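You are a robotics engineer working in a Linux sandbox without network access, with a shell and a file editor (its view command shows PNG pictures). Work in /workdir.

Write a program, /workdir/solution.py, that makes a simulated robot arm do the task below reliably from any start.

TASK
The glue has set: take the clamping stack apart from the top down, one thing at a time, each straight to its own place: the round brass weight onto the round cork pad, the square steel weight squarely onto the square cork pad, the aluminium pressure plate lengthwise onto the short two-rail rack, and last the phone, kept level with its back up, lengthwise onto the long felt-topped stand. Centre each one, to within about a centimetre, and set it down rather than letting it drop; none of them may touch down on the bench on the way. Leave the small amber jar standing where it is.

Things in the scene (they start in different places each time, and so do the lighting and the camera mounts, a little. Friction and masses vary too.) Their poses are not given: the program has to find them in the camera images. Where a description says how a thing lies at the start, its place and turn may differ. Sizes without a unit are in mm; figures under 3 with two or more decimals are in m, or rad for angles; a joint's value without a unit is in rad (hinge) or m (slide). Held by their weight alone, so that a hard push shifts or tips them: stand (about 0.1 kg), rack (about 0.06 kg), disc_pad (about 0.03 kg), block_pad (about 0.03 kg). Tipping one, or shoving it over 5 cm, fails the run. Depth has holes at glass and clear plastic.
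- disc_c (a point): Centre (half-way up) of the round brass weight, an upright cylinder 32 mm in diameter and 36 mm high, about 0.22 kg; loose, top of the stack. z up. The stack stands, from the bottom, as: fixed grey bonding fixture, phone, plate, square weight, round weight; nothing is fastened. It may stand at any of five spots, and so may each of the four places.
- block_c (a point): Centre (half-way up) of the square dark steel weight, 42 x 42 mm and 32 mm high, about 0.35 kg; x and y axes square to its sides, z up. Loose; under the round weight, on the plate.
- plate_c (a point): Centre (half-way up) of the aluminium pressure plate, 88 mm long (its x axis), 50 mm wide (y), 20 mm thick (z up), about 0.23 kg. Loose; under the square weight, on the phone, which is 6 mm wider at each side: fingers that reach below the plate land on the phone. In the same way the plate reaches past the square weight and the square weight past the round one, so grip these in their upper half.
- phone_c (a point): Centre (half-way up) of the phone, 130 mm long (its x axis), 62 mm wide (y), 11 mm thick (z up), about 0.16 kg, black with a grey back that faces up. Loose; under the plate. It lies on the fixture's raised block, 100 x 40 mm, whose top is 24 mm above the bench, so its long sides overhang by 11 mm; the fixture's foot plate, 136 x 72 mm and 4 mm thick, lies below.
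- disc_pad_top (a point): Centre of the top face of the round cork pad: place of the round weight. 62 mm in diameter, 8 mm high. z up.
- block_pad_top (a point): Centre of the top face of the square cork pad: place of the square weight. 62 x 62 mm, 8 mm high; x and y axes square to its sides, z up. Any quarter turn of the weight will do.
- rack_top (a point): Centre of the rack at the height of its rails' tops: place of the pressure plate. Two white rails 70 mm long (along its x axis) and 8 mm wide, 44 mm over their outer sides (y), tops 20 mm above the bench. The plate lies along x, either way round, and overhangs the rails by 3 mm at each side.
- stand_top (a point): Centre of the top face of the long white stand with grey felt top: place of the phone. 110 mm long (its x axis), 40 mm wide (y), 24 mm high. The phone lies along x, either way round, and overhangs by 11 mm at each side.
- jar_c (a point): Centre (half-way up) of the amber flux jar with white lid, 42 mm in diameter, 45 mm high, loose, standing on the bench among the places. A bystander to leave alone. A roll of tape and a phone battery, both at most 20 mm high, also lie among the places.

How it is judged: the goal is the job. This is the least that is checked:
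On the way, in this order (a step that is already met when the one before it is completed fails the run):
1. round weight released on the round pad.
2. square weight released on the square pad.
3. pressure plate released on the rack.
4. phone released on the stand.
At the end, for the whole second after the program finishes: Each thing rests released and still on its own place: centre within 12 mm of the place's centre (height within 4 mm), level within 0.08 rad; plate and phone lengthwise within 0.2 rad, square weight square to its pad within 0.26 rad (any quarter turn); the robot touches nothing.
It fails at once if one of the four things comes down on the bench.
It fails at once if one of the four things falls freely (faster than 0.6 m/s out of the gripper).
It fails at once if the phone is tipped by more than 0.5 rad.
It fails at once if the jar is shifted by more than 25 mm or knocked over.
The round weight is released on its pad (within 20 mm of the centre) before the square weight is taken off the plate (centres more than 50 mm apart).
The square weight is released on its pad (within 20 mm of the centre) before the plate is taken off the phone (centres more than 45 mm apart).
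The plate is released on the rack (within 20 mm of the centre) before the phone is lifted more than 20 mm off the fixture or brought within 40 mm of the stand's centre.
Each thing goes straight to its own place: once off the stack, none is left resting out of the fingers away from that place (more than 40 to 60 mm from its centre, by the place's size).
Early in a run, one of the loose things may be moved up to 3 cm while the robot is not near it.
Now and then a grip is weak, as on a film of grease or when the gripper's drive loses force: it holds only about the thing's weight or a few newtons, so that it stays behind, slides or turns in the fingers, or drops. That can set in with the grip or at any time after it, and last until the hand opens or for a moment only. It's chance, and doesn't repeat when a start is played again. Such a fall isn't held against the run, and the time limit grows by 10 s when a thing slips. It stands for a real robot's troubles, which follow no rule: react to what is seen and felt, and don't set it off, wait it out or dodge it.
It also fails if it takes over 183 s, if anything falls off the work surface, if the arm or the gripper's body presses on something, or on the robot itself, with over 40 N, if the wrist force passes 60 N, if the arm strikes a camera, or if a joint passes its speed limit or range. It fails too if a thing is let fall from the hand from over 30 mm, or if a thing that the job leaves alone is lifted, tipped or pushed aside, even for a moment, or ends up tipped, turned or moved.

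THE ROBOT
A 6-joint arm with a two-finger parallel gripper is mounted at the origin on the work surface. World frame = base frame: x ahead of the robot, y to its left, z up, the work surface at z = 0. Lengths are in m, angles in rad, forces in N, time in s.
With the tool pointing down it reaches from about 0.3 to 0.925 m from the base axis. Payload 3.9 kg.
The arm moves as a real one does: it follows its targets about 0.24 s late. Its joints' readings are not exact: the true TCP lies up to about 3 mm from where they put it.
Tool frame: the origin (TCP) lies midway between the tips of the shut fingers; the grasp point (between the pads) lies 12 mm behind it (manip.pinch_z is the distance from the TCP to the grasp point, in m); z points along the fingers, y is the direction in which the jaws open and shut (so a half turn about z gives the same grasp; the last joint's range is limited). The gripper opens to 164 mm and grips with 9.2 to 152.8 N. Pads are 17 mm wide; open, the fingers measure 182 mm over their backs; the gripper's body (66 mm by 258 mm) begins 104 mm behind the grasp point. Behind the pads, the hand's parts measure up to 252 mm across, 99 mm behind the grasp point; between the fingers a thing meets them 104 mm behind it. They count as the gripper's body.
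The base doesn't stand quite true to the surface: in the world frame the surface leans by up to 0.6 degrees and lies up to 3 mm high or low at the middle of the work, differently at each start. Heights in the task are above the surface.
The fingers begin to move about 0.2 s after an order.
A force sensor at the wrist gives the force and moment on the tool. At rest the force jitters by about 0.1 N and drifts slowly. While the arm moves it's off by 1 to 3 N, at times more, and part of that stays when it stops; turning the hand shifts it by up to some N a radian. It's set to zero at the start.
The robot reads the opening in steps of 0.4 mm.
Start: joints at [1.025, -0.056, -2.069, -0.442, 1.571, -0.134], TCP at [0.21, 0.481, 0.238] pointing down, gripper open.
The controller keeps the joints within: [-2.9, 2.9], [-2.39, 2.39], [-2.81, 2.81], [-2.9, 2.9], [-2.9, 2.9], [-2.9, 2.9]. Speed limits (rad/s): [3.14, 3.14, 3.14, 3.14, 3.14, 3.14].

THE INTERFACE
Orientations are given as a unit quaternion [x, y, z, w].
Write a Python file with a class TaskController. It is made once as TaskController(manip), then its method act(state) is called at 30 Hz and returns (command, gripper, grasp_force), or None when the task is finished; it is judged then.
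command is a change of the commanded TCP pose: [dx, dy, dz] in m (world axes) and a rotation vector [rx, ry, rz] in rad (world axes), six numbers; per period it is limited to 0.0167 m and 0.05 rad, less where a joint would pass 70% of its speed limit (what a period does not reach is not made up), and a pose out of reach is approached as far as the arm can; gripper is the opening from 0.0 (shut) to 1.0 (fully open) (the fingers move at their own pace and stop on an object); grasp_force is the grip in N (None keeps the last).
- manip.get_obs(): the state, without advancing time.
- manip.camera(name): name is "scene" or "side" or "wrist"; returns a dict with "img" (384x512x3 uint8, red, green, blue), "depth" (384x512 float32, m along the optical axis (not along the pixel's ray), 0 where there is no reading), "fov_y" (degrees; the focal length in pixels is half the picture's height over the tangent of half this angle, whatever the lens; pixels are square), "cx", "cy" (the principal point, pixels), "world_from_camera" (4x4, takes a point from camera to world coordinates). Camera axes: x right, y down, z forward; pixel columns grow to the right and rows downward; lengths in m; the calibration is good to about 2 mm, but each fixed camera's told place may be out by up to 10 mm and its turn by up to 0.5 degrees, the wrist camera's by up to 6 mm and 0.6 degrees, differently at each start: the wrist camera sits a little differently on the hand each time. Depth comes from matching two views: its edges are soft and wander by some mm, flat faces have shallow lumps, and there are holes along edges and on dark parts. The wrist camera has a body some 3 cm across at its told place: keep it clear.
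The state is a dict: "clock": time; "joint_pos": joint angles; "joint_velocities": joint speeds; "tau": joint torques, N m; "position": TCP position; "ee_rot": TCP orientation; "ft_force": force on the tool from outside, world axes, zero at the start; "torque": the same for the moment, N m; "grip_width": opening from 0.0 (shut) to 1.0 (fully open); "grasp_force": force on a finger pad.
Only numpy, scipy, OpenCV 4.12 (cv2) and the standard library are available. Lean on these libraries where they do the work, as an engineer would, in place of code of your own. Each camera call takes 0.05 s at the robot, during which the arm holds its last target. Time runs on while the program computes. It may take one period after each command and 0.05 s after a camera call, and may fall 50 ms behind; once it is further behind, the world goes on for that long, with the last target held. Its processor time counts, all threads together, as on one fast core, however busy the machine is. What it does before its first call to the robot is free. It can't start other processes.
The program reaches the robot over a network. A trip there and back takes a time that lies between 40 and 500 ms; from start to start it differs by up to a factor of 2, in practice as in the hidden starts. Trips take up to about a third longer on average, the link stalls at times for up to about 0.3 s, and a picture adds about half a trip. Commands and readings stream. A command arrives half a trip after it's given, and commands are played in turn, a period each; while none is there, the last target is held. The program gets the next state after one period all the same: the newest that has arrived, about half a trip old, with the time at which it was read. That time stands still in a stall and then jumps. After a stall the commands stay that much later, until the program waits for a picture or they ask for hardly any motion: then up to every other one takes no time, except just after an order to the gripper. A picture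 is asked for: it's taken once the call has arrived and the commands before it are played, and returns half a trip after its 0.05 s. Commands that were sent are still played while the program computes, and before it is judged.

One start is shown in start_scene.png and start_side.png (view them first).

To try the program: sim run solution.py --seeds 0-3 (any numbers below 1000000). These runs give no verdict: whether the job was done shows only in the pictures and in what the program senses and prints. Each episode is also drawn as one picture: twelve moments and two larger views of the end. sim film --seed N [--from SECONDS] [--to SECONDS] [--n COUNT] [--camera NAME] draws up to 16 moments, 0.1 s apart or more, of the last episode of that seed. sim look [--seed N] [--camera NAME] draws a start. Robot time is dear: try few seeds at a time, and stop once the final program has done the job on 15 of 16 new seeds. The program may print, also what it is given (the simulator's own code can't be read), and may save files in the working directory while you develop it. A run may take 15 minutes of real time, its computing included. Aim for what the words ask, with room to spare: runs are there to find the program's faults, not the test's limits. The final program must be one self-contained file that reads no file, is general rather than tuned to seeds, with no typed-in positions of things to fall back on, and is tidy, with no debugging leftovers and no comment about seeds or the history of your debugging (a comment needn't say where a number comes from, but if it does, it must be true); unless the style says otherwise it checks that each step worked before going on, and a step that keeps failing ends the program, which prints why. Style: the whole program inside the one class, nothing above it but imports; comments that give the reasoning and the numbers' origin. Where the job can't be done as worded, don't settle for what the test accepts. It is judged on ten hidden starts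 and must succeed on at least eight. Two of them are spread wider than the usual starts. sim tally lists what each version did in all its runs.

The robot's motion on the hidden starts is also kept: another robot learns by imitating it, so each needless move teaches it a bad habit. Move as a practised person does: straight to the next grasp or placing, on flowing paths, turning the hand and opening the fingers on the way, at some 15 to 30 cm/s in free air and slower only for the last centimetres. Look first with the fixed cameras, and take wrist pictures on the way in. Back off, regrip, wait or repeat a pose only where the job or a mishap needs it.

View /workdir/start_scene.png

View /workdir/start_side.png

```bash
cd /workdir; ls -la; sim --help; sim run --help; sim look --help; sim film --help; nproc; python3 -c "import numpy, scipy, cv2; print(numpy.__version__, scipy.__version__, cv2.__version__)"; python3 -c "import matplotlib"
```

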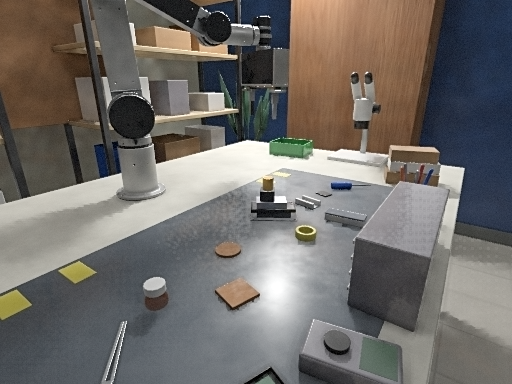

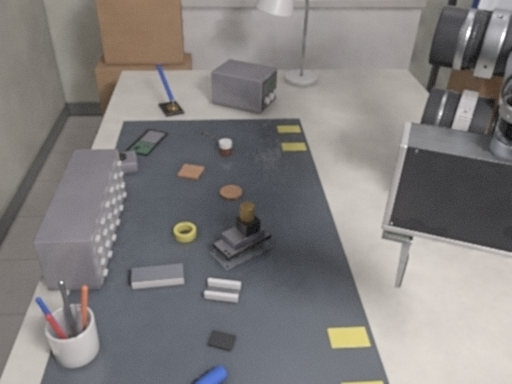

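```text
total 548
drwxr-xr-x  3 agent agent   4096 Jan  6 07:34 .
drwxr-xr-x 23 root  root    4096 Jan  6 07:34 ..
drwxr-xr-x  2 agent agent   4096 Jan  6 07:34 pics
-rw-r--r--  1 agent agent 292182 Jan  1  1970 start_scene.png
-rw-r--r--  1 agent agent 250116 Jan  1  1970 start_side.png
usage: sim [-h] {run,look,film,tally} ...

positional arguments:
  {run,look,film,tally}

options:
  -h, --help            show this help message and exit
usage: sim run [-h] [--seeds SEEDS] [--film] program

positional arguments:
  program

options:
  -h, --help     show this help message and exit
  --seeds SEEDS
  --film
usage: sim look [-h] [--seed SEED] [--camera CAMERA]

options:
  -h, --help       show this help message and exit
  --seed SEED
  --camera CAMERA
usage: sim film [-h] [--seed SEED] [--from START] [--to STOP] [--n N]
                [--camera CAMERA]

options:
  -h, --help       show this help message and exit
  --seed SEED
  --from START
  --to STOP
  --n N
  --camera CAMERA
4
2.3.5 1.16.1 4.12.0
Traceback (most recent call last):
  File "<string>", line 1, in <module>
    import matplotlib
ModuleNotFoundError: No module named 'matplotlib'
```

```bash
cd /workdir; mkdir -p data dev; cat > dev/cap.py <<'E'
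import numpy as np, pickle, time, os
class TaskController:
    def __init__(s, m):
        s.m=m
        print([a for a in dir(m) if not a.startswith('_')], m.pinch_z)
    def act(s, st):
        d={'st':st}
        for n in ['scene','side','wrist']:
            d[n]=s.m.camera(n); print(n, s.m.get_obs()['clock'])
        k=len(os.listdir('/workdir/data'))
        pickle.dump(d,open('/workdir/data/s_%d_%d.pkl'%(time.time()*1000,os.getpid()),'wb'))
        print(st)
        for n in ['scene','side','wrist']:
            print(n,{k:v for k,v in d[n].items() if k not in('img','depth')})
        return None
E
time sim run dev/cap.py --seeds 0-0; ls data pics; sim look --seed 1; sim look --seed 1 --camera wrist
```

```text
seed 0: ran (1.94 s)
  peaks (forces smoothed over 0.04 s; joint_speed as a share of its limit): {'wrist_N': 0.04, 'joint_speed': 0.0}
  printed:
    ['MotionError', 'camera', 'get_obs', 'pinch_z'] 0.0115
    scene 0.1583
    side 0.375
    wrist 0.5917
    {'clock': 0.0, 'joint_pos': array([ 1.02477333, -0.05624626, -2.06949046, -0.44136798,  1.57080013,
           -0.13427136]), 'joint_velocities': array([ 8.05632715e-04, -7.58231312e-04, -1.18210209e-03, -5.98320435e-04,
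           -9.52151430e-04, -7.61362837e-05]), 'tau': array([-3.34875565e-02, -3.12262008e+01,  2.95050213e+01, -7.80123921e+00,
           -3.59826541e-03,  5.66396179e-03]), 'position': array([0.20995605, 0.48076722, 0.23805395]), 'ee_rot': array([ 8.36724202e-01,  5.47624249e-01, -4.88121954e-04,  2.30831221e-04]), 'ft_force': array([0., 0., 0.]), 'torque': array([-5.19305724e-05, -7.30679744e-04,  4.41995776e-04]), 'grasp_force': 0.0, 'grip_width': 0.9994879921979763}
    scene {'fov_y': 65.48352795397827, 'cx': 252.4376391041082, 'cy': 190.44274931833144, 'world_from_camera': array([[ 0.81553535,  0.2356382 , -0.52856101,  0.92002955],
           [ 0.57868862, -0.32472744,  0.74811201, -0.59838473],
           [ 0.0046455 , -0.91598402, -0.40118785,  0.41753449],
           [ 0.        ,  0.        ,  0.        ,  1.        ]])}
    side {'fov_y': 44.052124807243366, 'cx': 247.5906497538941, 'cy': 191.56593508713246, 'world_from_camera': array([[-0.99873997,  0.01007704, -0.04916224,  0.56138421],
           [ 0.04578671,  0.58400284, -0.81045929,  0.92245671],
           [ 0.02054386, -0.81168906, -0.58372837,  0.75677384],
           [ 0.        ,  0.        ,  0.        ,  1.        ]])}
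    wrist {'fov_y': 55.41200748373775, 'cx': 257.6840584712275, 'cy': 193.4887705362959, 'world_from_camera': array([[ 0.91678253, -0.38795069, -0.0948897 ,  0.24792285],
           [-0.39938447, -0.89133268, -0.21451829,  0.55555356],
           [-0.00135577,  0.23456409, -0.97209971,  0.47223278],
           [ 0.        ,  0.        ,  0.        ,  1.        ]])}
1 run
data:
s_1799220912981_867.pkl

pics:
picture: /workdir/pics/look_1.png
picture: /workdir/pics/look_2.png

real	0m4.363s
user	0m0.034s
sys	0m0.008s
```

```bash
cd /workdir; sed -i '/print(st)/,/print(n,{k/d' dev/cap.py; sim run dev/cap.py --seeds 1-11 | grep -E "seed|wrist 0"; ls data pics; cat > dev/mont.py <<'E'
import pickle,glob,cv2,numpy as np
fs=sorted(glob.glob('data/s_*.pkl'))
for i,f in enumerate(fs):
    import os; os.rename(f,'data/start%d.pkl'%i)
D=[pickle.load(open('data/start%d.pkl'%i,'rb')) for i in range(12)]
for n in ['scene','side','wrist']:
    im=np.vstack([np.hstack([D[r*4+c][n]['img'] for c in range(4)]) for r in range(3)])
    cv2.imwrite('dev/m_%s.png'%n,im[...,::-1])
for d in D:
    print([ (np.round(d[n]['world_from_camera'][:3,3],2),round(d[n]['fov_y'],1)) for n in ['scene','side','wrist']], d['st']['position'].round(3))
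E
python3 dev/mont.py
```

View /workdir/dev/m_scene.png

View /workdir/dev/m_side.png

View /workdir/pics/look_2.png

```text
seed 1: ran (2.2 s)
    wrist 0.825
seed 2: ran (1.95 s)
    wrist 0.5917
seed 3: ran (2.31 s)
    wrist 0.9167
seed 4: ran (2.2 s)
    wrist 0.8083
seed 5: ran (2.01 s)
    wrist 0.6417
seed 6: ran (1.97 s)
    wrist 0.6083
seed 7: ran (2.03 s)
    wrist 0.6667
seed 8: ran (1.96 s)
    wrist 0.6083
seed 9: ran (2.38 s)
    wrist 0.975
seed 10: ran (2.21 s)
    wrist 0.825
seed 11: ran (2.13 s)
    wrist 0.7583
data:
s_1799220912981_867.pkl
s_1799220931385_1108.pkl
s_1799220932082_1110.pkl
s_1799220932794_1112.pkl
s_1799220932905_1109.pkl
s_1799220936788_1616.pkl
s_1799220937680_1619.pkl
s_1799220938430_1625.pkl
s_1799220938599_1622.pkl
s_1799220941971_2048.pkl
s_1799220943006_2127.pkl
s_1799220943216_2130.pkl

pics:
look_1.png
look_2.png
[(array([ 0.92, -0.6 ,  0.42]), 65.5), (array([0.56, 0.92, 0.76]), 44.1), (array([0.25, 0.56, 0.47]), 55.4)] [0.21  0.481 0.238]
[(array([ 0.93, -0.62,  0.37]), 65.5), (array([0.57, 0.94, 0.76]), 44.1), (array([0.25, 0.56, 0.47]), 55.4)] [0.21  0.481 0.238]
[(array([ 0.94, -0.59,  0.4 ]), 65.5), (array([0.56, 0.94, 0.79]), 44.1), (array([0.25, 0.56, 0.47]), 55.4)] [0.21  0.481 0.238]
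[(array([ 0.94, -0.58,  0.41]), 65.5), (array([0.58, 0.91, 0.78]), 44.1), (array([0.25, 0.56, 0.47]), 55.4)] [0.21  0.481 0.238]
[(array([ 0.93, -0.6 ,  0.4 ]), 65.5), (array([0.53, 0.95, 0.75]), 44.1), (array([0.25, 0.56, 0.47]), 55.4)] [0.21  0.481 0.238]
[(array([ 0.93, -0.61,  0.4 ]), 65.5), (array([0.54, 0.93, 0.78]), 44.1), (array([0.25, 0.56, 0.47]), 55.4)] [0.21  0.481 0.238]
[(array([ 0.93, -0.6 ,  0.41]), 65.5), (array([0.57, 0.93, 0.77]), 44.1), (array([0.25, 0.56, 0.47]), 55.4)] [0.21  0.481 0.238]
[(array([ 0.96, -0.59,  0.37]), 65.5), (array([0.58, 0.93, 0.79]), 44.1), (array([0.25, 0.56, 0.47]), 55.4)] [0.21  0.481 0.238]
[(array([ 0.91, -0.61,  0.38]), 65.5), (array([0.54, 0.92, 0.78]), 44.1), (array([0.25, 0.56, 0.47]), 55.4)] [0.21  0.481 0.238]
[(array([ 0.93, -0.59,  0.39]), 65.5), (array([0.58, 0.95, 0.77]), 44.1), (array([0.25, 0.56, 0.47]), 55.4)] [0.21  0.481 0.238]
[(array([ 0.93, -0.59,  0.4 ]), 65.5), (array([0.58, 0.95, 0.8 ]), 44.1), (array([0.25, 0.56, 0.47]), 55.4)] [0.21  0.481 0.238]
[(array([ 0.91, -0.58,  0.4 ]), 65.5), (array([0.57, 0.93, 0.79]), 44.1), (array([0.25, 0.56, 0.47]), 55.4)] [0.21  0.481 0.238]
```

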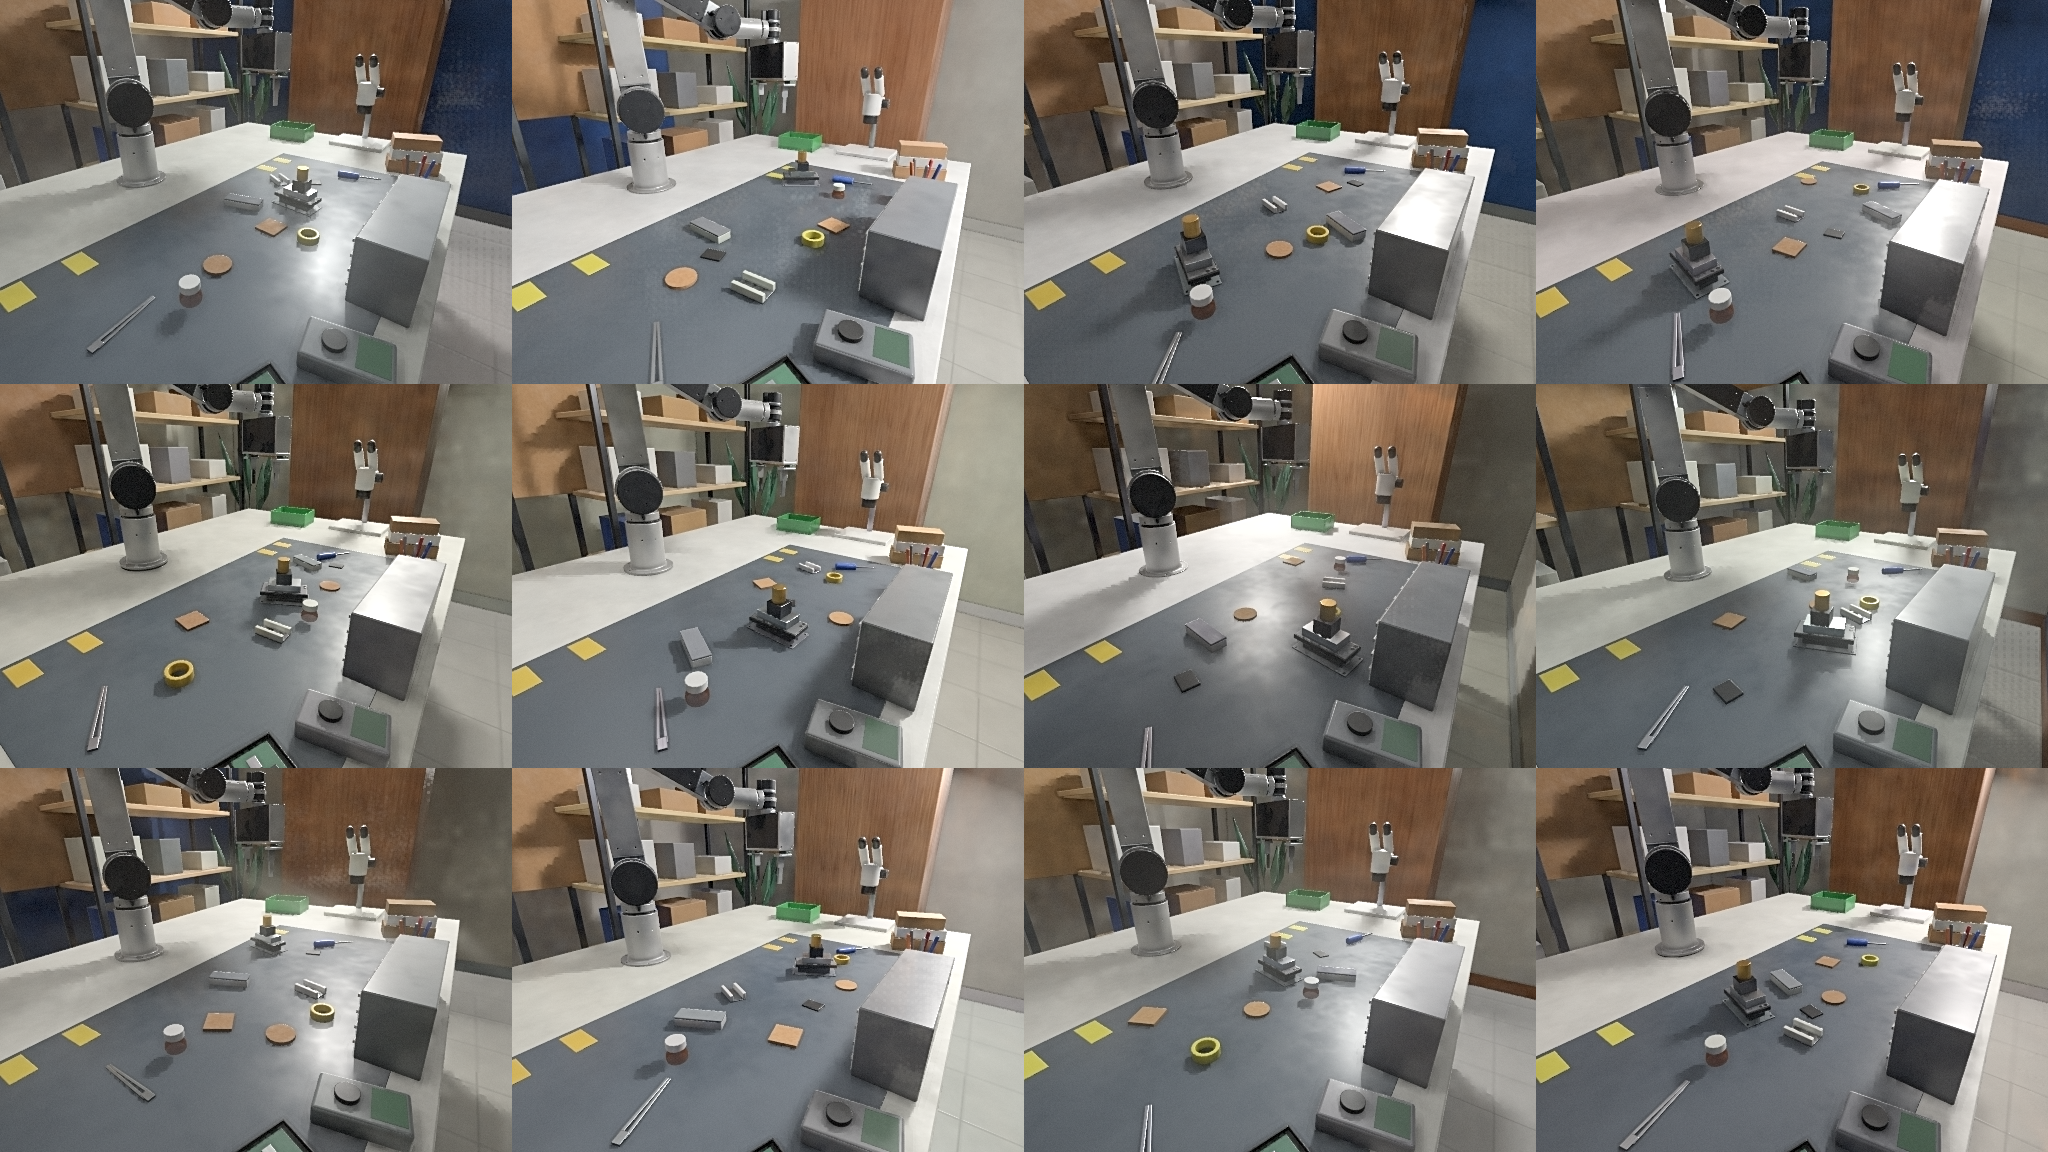

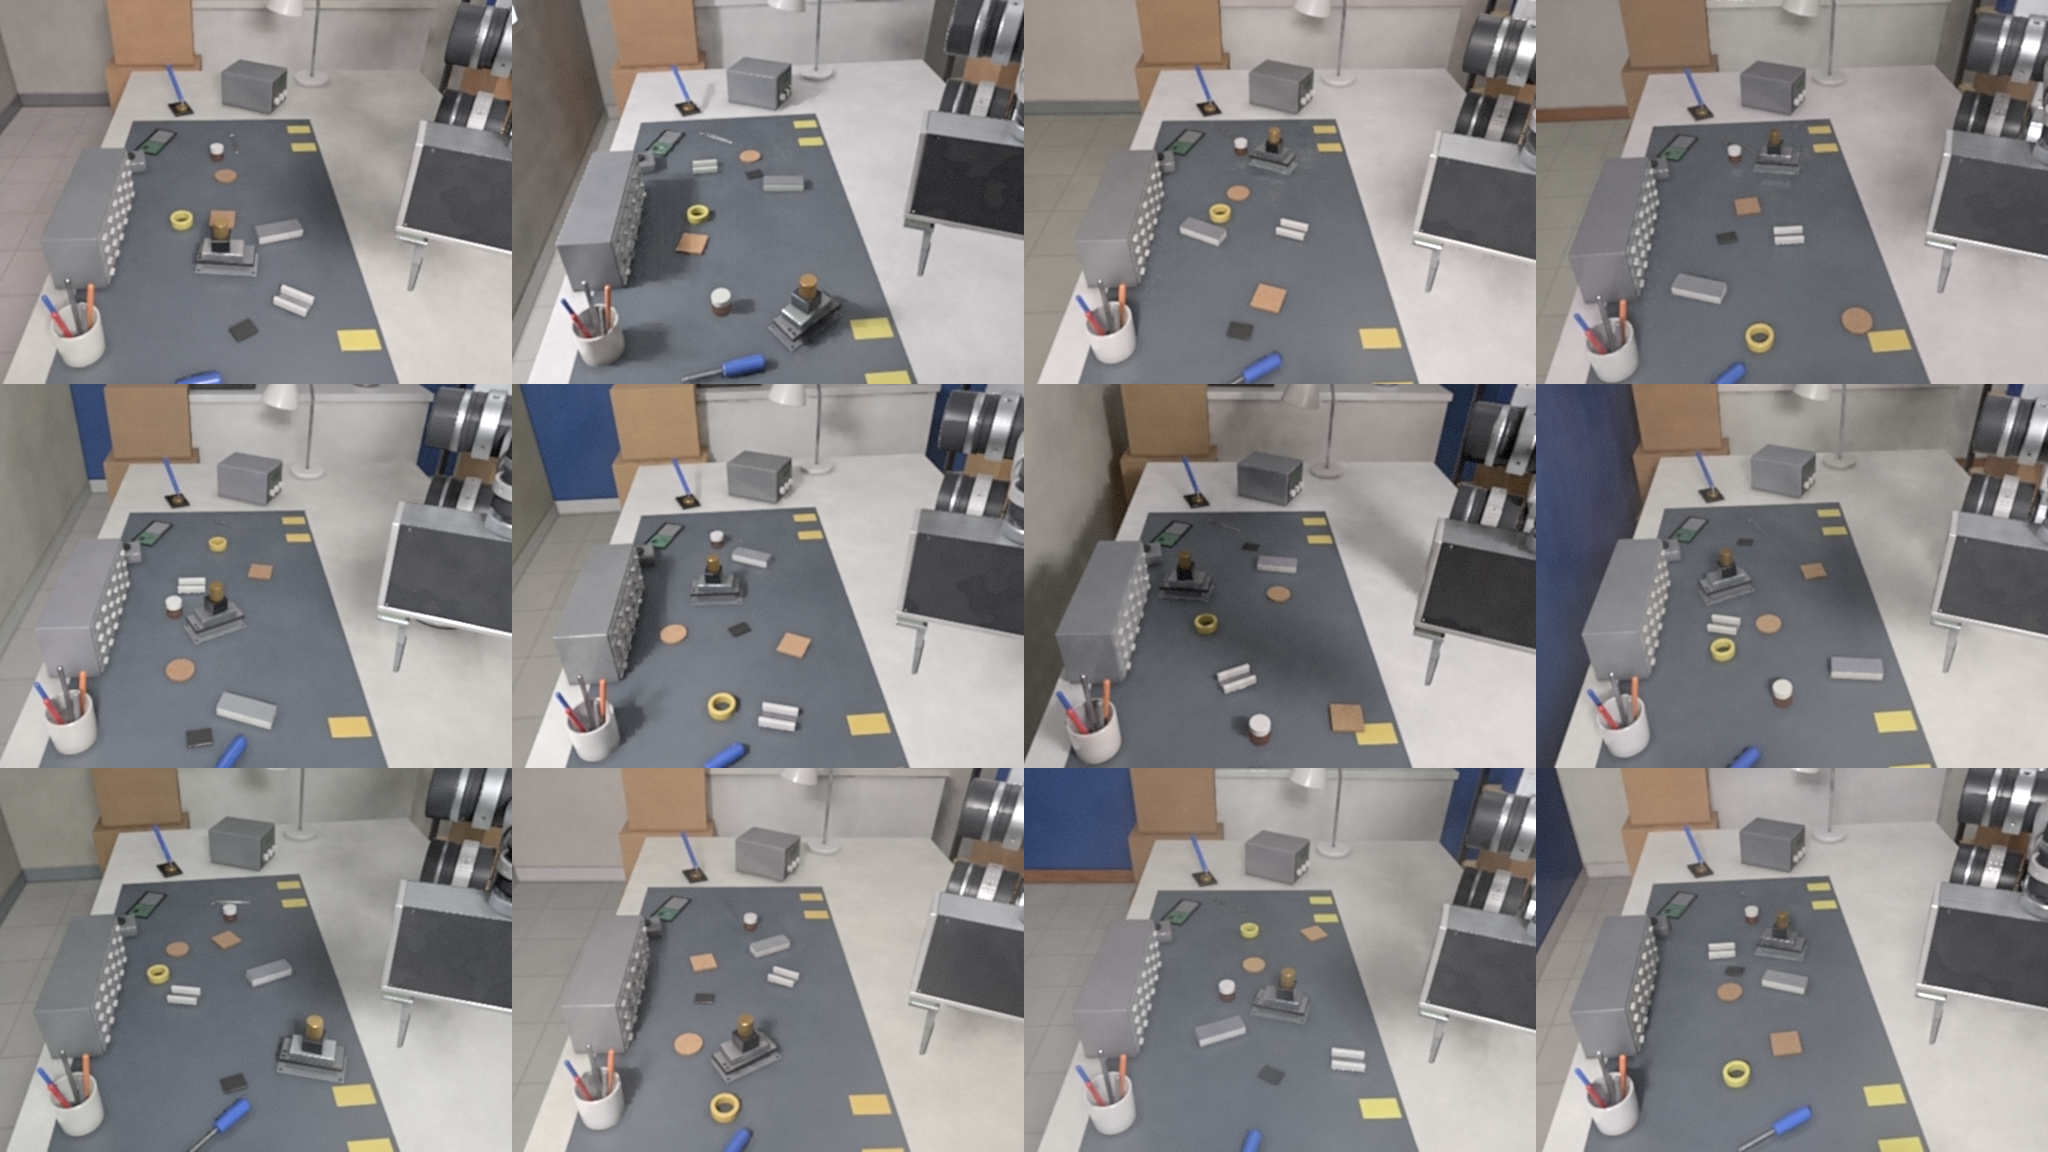

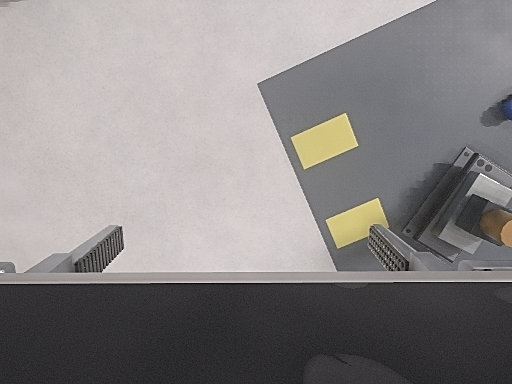

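```bash
cd /workdir; cat > dev/util.py <<'E'
import pickle,cv2,numpy as np
def cloud(c):
    d=c['depth'];h,w=d.shape;f=h/2/np.tan(np.radians(c['fov_y'])/2)
    u,v=np.meshgrid(np.arange(w),np.arange(h))
    p=np.stack([(u-c['cx'])/f*d,(v-c['cy'])/f*d,d],-1)
    T=c['world_from_camera'];return p@T[:3,:3].T+T[:3,3], d>0
def plane(P):
    A=np.c_[P[:,:2],np.ones(len(P))];k=np.abs(P[:,2]-np.median(P[:,2]))<.015
    for t in(.006,.003,.002):
        co=np.linalg.lstsq(A[k],P[k,2],rcond=None)[0];k=np.abs(A@co-P[:,2])<t
    return co,k
def hcol(h,ok,mx=.04):
    im=cv2.applyColorMap(np.clip((h+.005)/mx*255,0,255).astype(np.uint8),cv2.COLORMAP_TURBO);im[~ok]=0;return im
E
cat > dev/v1.py <<'E'
from util import *
import sys
rows=[]
for i in [0,2,6]:
    D=pickle.load(open('data/start%d.pkl'%i,'rb'));r=[]
    for n in['scene','side','wrist']:
        P,ok=cloud(D[n]);m=ok&(P[...,0]>.25)&(P[...,0]<.8)&(abs(P[...,1])<(.45 if n!='wrist' else .8))
        co,k=plane(P[m]);h=P[...,2]-(P[...,0]*co[0]+P[...,1]*co[1]+co[2]);print(i,n,co,h[m][k].std(),k.mean())
        r.append(cv2.resize(hcol(h,ok),None,fx=1.3,fy=1.3,interpolation=0))
    rows.append(np.hstack(r))
cv2.imwrite('dev/o.png',np.vstack(rows))
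from scipy.spatial.transform import Rotation as R
for i in range(12):
    D=pickle.load(open('data/start%d.pkl'%i,'rb'));st=D['st'];T=np.eye(4);T[:3,:3]=R.from_quat(st['ee_rot']).as_matrix();T[:3,3]=st['position']
    X=np.linalg.inv(T)@D['wrist']['world_from_camera'];print(X[:3,3].round(4),R.from_matrix(X[:3,:3]).as_rotvec().round(4),D['wrist']['cx'],D['wrist']['cy'])
print(X.round(3),T.round(3))
E
python3 dev/v1.py
```

View /workdir/dev/o.png

```text
0 scene [-0.00697239  0.01271003  0.01928926] 0.0010390262246129352 0.684909170725589
0 side [-0.00651132  0.00831263  0.00052531] 0.0011148980736522974 0.473117387408317
0 wrist [-0.00666842  0.00262306  0.00727822] 0.0008924559472202756 0.7125199560965875
2 scene [ 0.00165708  0.0156631  -0.00020689] 0.0010268139591949853 0.6625002689155175
2 side [ 0.00932963  0.01066953 -0.01209901] 0.001116985586478965 0.45679317591791324
2 wrist [ 0.00815029  0.00133179 -0.00118481] 0.0008869909327581083 0.7252928826109103
6 scene [-0.00238111  0.00254459  0.0069077 ] 0.0010290934844215975 0.6796603298555548
6 side [0.00073536 0.00081941 0.00658525] 0.0011175960448753378 0.4799288839309059
6 wrist [-0.00952574 -0.00379967  0.01752734] 0.000887676360327816 0.7056402838223741
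[ 0.0835  0.0048 -0.2343] [-0.1842 -0.1859  1.5618] 257.6840584712275 193.4887705362959
[ 0.0835  0.0048 -0.2343] [-0.1841 -0.1858  1.5618] 257.6840584712275 193.4887705362959
[ 0.0835  0.0049 -0.2343] [-0.1841 -0.1858  1.5618] 257.6840584712275 193.4887705362959
[ 0.0835  0.0049 -0.2343] [-0.1841 -0.1858  1.5618] 257.6840584712275 193.4887705362959
[ 0.0835  0.0049 -0.2343] [-0.1842 -0.1858  1.5618] 257.6840584712275 193.4887705362959
[ 0.0835  0.0049 -0.2343] [-0.1842 -0.1859  1.5618] 257.6840584712275 193.4887705362959
[ 0.0835  0.0048 -0.2343] [-0.1841 -0.1859  1.5617] 257.6840584712275 193.4887705362959
[ 0.0835  0.0048 -0.2344] [-0.1841 -0.1857  1.5618] 257.6840584712275 193.4887705362959
[ 0.0835  0.0048 -0.2343] [-0.1841 -0.1858  1.5618] 257.6840584712275 193.4887705362959
[ 0.0835  0.0049 -0.2343] [-0.1841 -0.1859  1.5618] 257.6840584712275 193.4887705362959
[ 0.0835  0.0048 -0.2343] [-0.1841 -0.1858  1.5618] 257.6840584712275 193.4887705362959
[ 0.0835  0.0049 -0.2343] [-0.1841 -0.1858  1.5618] 257.6840584712275 193.4887705362959
[[ 0.001 -0.972 -0.233  0.084]
 [ 1.     0.001 -0.001  0.005]
 [ 0.001 -0.233  0.972 -0.234]
 [ 0.     0.     0.     1.   ]] [[ 0.4    0.916 -0.     0.21 ]
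 [ 0.916 -0.4   -0.     0.481]
 [-0.001 -0.    -1.     0.238]
 [ 0.     0.     0.     1.   ]]
```

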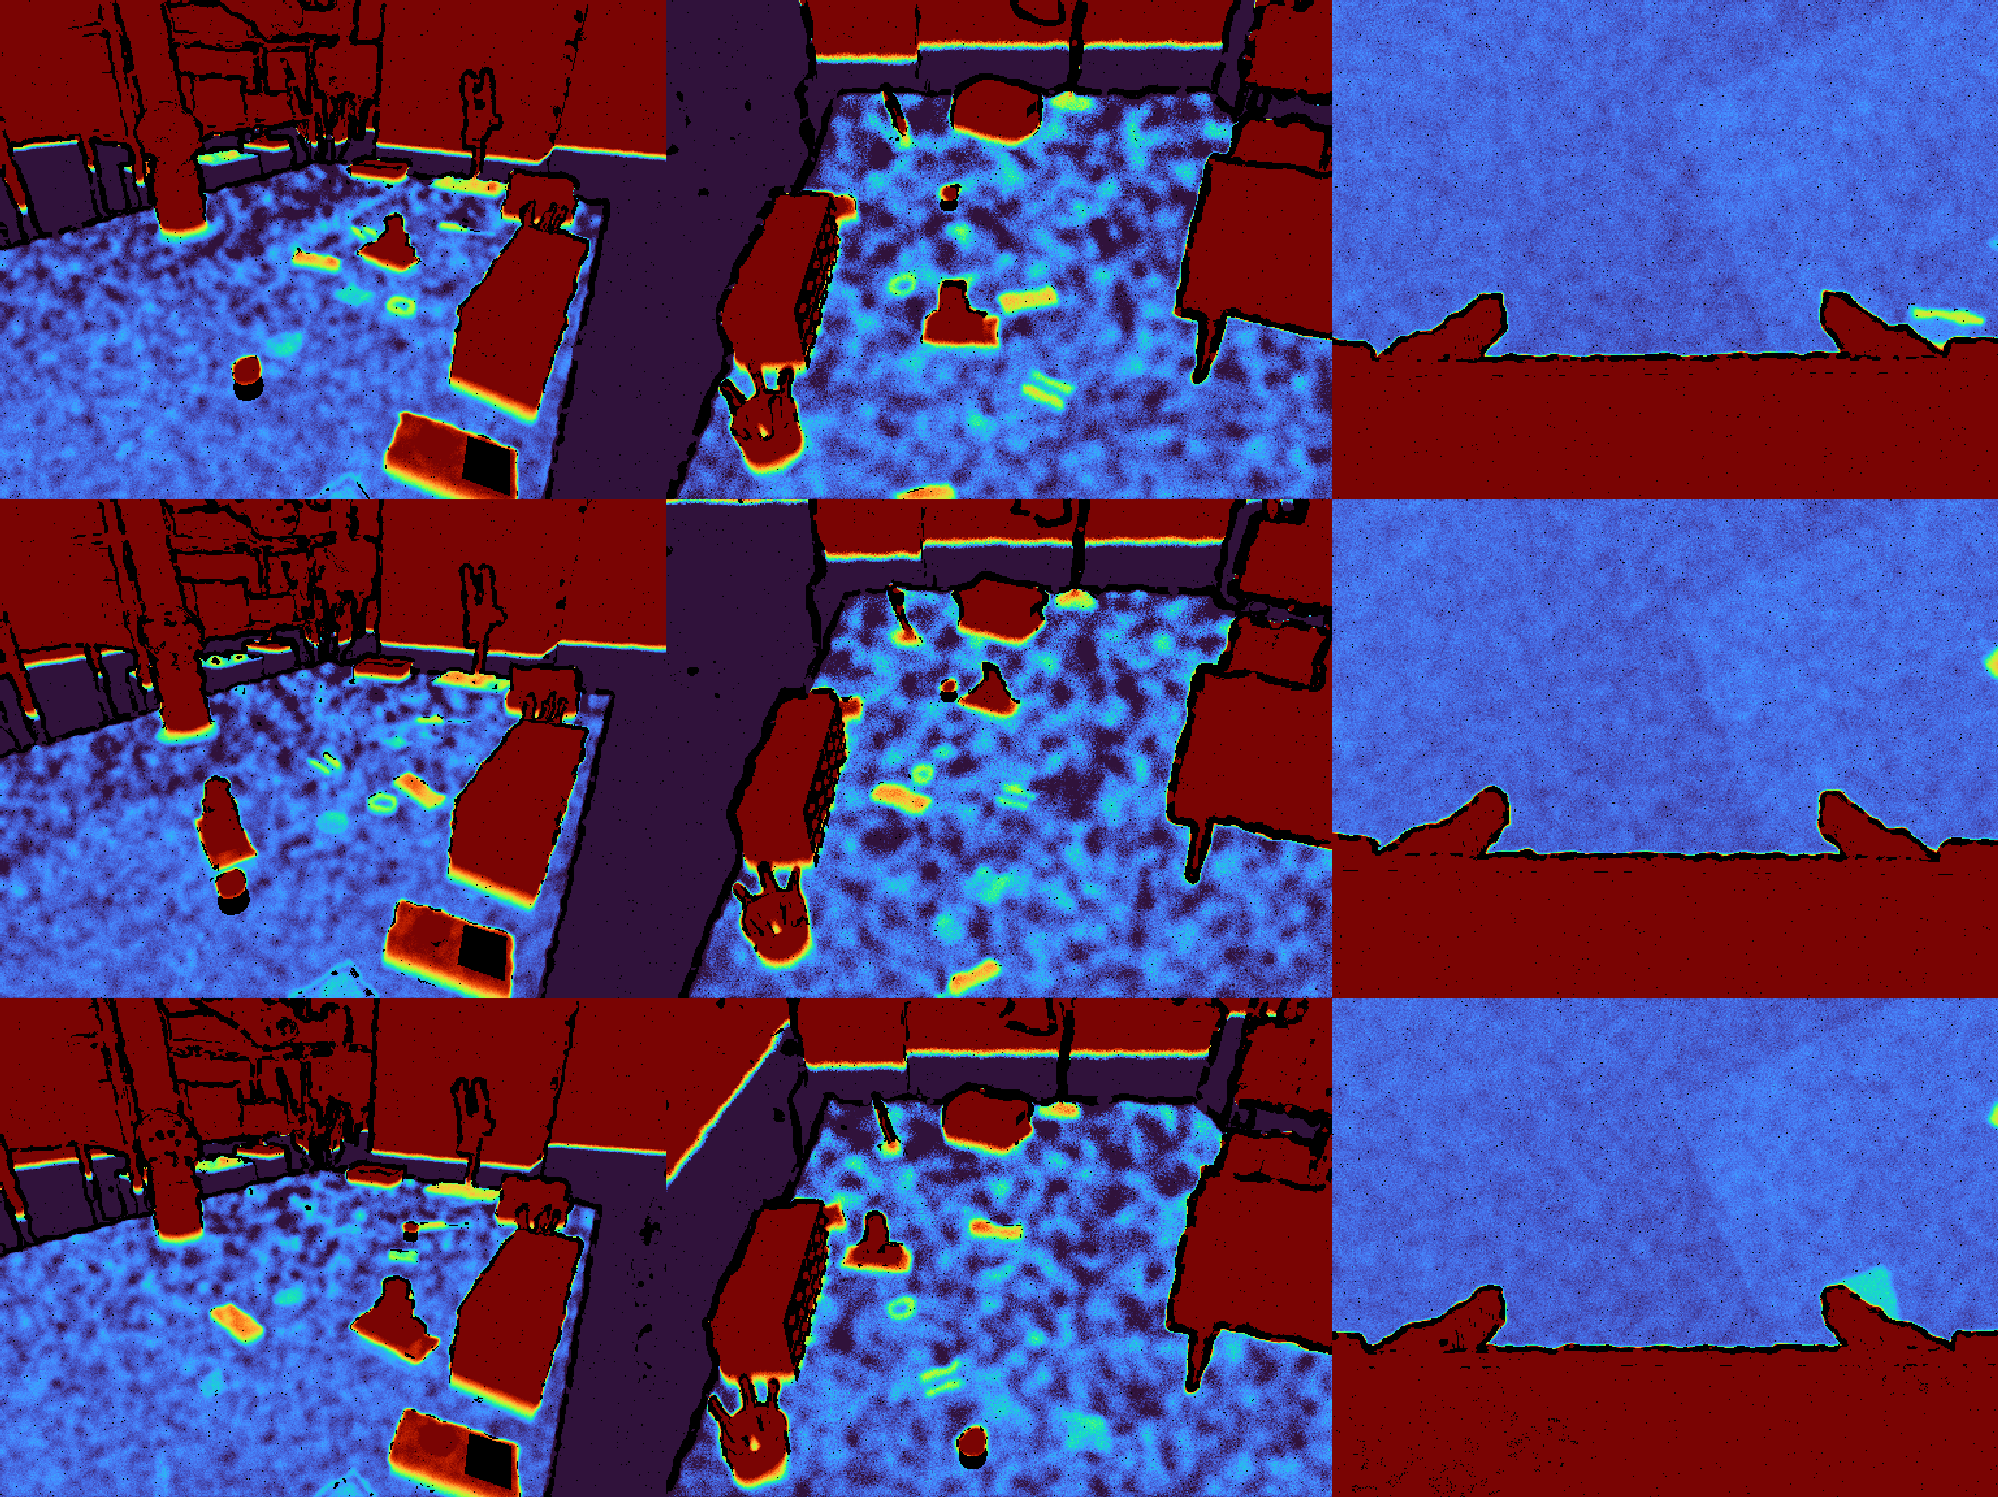

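```bash
cd /workdir; cat > dev/v2.py <<'E'
from util import *
from scipy.spatial.transform import Rotation as R
rows=[];pl=[]
for i in range(6):
    D=pickle.load(open('data/start%d.pkl'%i,'rb'));st=D['st'];c=D['wrist']
    P,ok=cloud(c);Q=(P-st['position'])@R.from_quat(st['ee_rot']).as_matrix()
    hc=cv2.applyColorMap(np.clip((Q[...,2]+.06)/.07*255,0,255).astype(np.uint8),cv2.COLORMAP_TURBO);hc[~ok]=0
    z=lambda a:cv2.resize(np.hstack([a[210:300,50:150],a[210:300,350:450]]),None,fx=3,fy=3,interpolation=0)
    q=Q[ok&(Q[...,2]<.03)]
    a=np.zeros((270,750,3),np.uint8)
    for p in q:
        r=int((p[2]+.07)*3000)
        for s,off in((1,0),(-1,150)):
            if s*p[1]>.06 and 0<=r<270:
                u=int((s*p[1]-.07)*3000)
                if 0<=u<150:a[r,u+off]=255
                u=int((p[0]+.02)*3000)
                if 0<=u<200:a[r,u+300+off*4//3]=255
    a[210]=(0,0,255);a[:,36]=a[:,186]=a[:,360]=a[:,560]=(0,255,0)
    rows.append(np.hstack([z(c['img'][...,::-1]),z(hc),a]))
cv2.imwrite('dev/o.png',np.vstack(rows))
E
python3 dev/v2.py
```

View /workdir/dev/o.png

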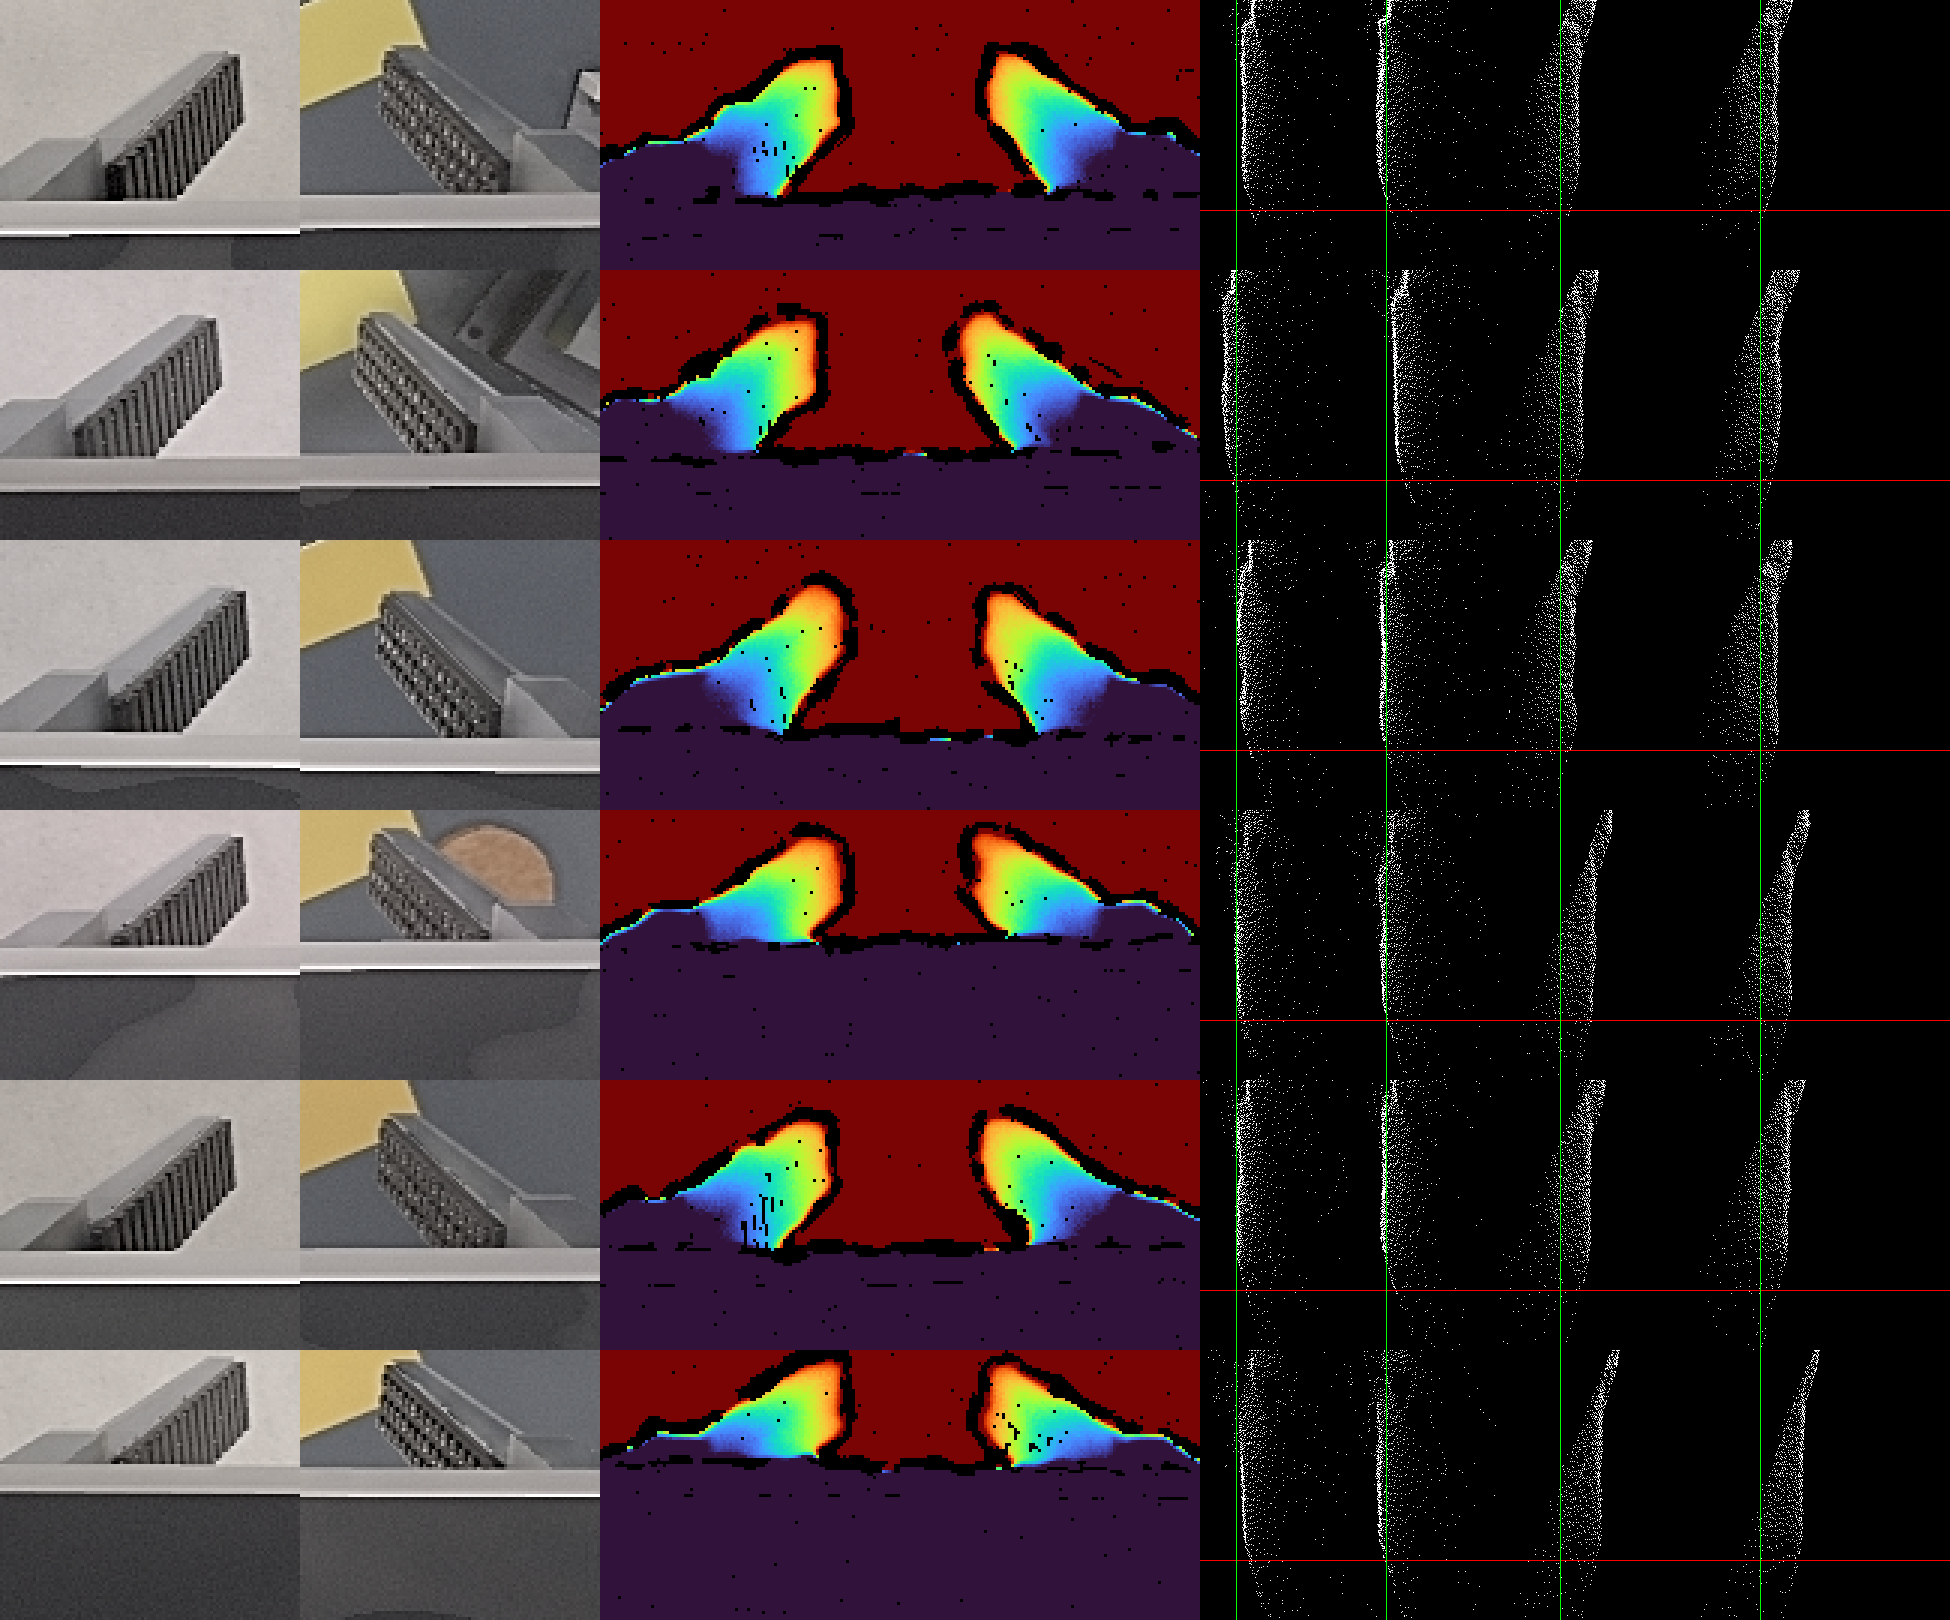

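```bash
cd /workdir; cat > dev/probe.py <<'E'
import numpy as np, pickle, time, os
from scipy.spatial.transform import Rotation as R
class TaskController:
    def __init__(s, m):
        s.m=m; s.g=s.run(); s.log=[]; s.pics=[]; s.grip=1.0
    def act(s, st):
        s.st=st
        c=next(s.g,None)
        if c is None:
            pickle.dump((s.log,s.pics),open('/workdir/data/p_%d.pkl'%(time.time()*1000),'wb'));return None
        s.log.append((st,s.p.copy(),s.grip))
        return c,s.grip,20.
    def pic(s,tag,n='wrist'):
        c=s.m.camera(n); s.pics.append((tag,c,s.m.get_obs(),s.p.copy(),len(s.log)))
    def to(s,p,yaw):
        r=R.from_euler('z',yaw)*R.from_euler('x',np.pi)
        c=np.r_[p-s.p,(r*s.r.inv()).as_rotvec()]; s.p=np.array(p,float); s.r=r; s.yaw=yaw; return c
    def mv(s,p,yaw,T):
        p0=s.p.copy();y0=s.yaw;n=int(T*30)
        for i in range(1,n+1):
            t=i/n;t=t*t*(3-2*t); yield s.to(p0+(np.array(p)-p0)*t,y0+(yaw-y0)*t)
    def wait(s,T):
        for i in range(int(T*30)): yield np.zeros(6)
    def run(s):
        s.p=s.st['position'].copy(); s.r=R.from_quat(s.st['ee_rot']); s.yaw=1.159
        s.pic('start');s.pic('side','side')
        yield from s.mv([.27,.33,.09],0.5,1.3)
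        s.pic('low_moving'); yield from s.wait(.7); s.pic('low')
        s.grip=0.0
        yield from s.mv([.27,.33,.016],0.5,1.0); yield from s.wait(.6)
        f0=s.st['ft_force'][2]
        while s.st['ft_force'][2]-f0<3 and s.p[2]>-.02: yield s.to(s.p-[0,0,.008/30],s.yaw)
        yield from s.wait(.6); print('touch',s.p,s.st['position'],s.st['ft_force'])
        s.grip=.5
        yield from s.mv([.27,.33,.2],0.5,1.0)
        yield from s.mv([.5,.15,.2],0,1.4)
        s.pic('a_moving'); yield from s.wait(.7); s.pic('a')
        yield from s.mv([.5,-.18,.2],0,1.6)
        s.pic('b_moving'); yield from s.wait(.7); s.pic('b')
E
sim run dev/probe.py --seeds 0-3; ls data
```

```text
seed 0: stopped at 6.56 s: the force at the wrist passed 60 N (6.56 s)
  peaks (forces smoothed over 0.04 s; joint_speed as a share of its limit): {'wrist_N': 62.23, 'joint_speed': 0.2}
seed 1: stopped at 7.29 s: the force at the wrist passed 60 N (7.29 s)
  peaks (forces smoothed over 0.04 s; joint_speed as a share of its limit): {'wrist_N': 60.75, 'joint_speed': 0.2}
seed 2: stopped at 6.96 s: the force at the wrist passed 60 N (6.96 s)
  peaks (forces smoothed over 0.04 s; joint_speed as a share of its limit): {'wrist_N': 60.71, 'joint_speed': 0.2}
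seed 3: stopped at 8.20 s: the force at the wrist passed 60 N (8.2 s)
  peaks (forces smoothed over 0.04 s; joint_speed as a share of its limit): {'wrist_N': 60.05, 'joint_speed': 0.2}
seed 0 drawn, picture: /workdir/pics/film_16_0.png
seed 1 drawn, picture: /workdir/pics/film_16_1.png
seed 2 drawn, picture: /workdir/pics/film_16_2.png
seed 3 drawn, picture: /workdir/pics/film_16_3.png
4 run
start0.pkl
start1.pkl
start10.pkl
start11.pkl
start2.pkl
start3.pkl
start4.pkl
start5.pkl
start6.pkl
start7.pkl
start8.pkl
start9.pkl
```

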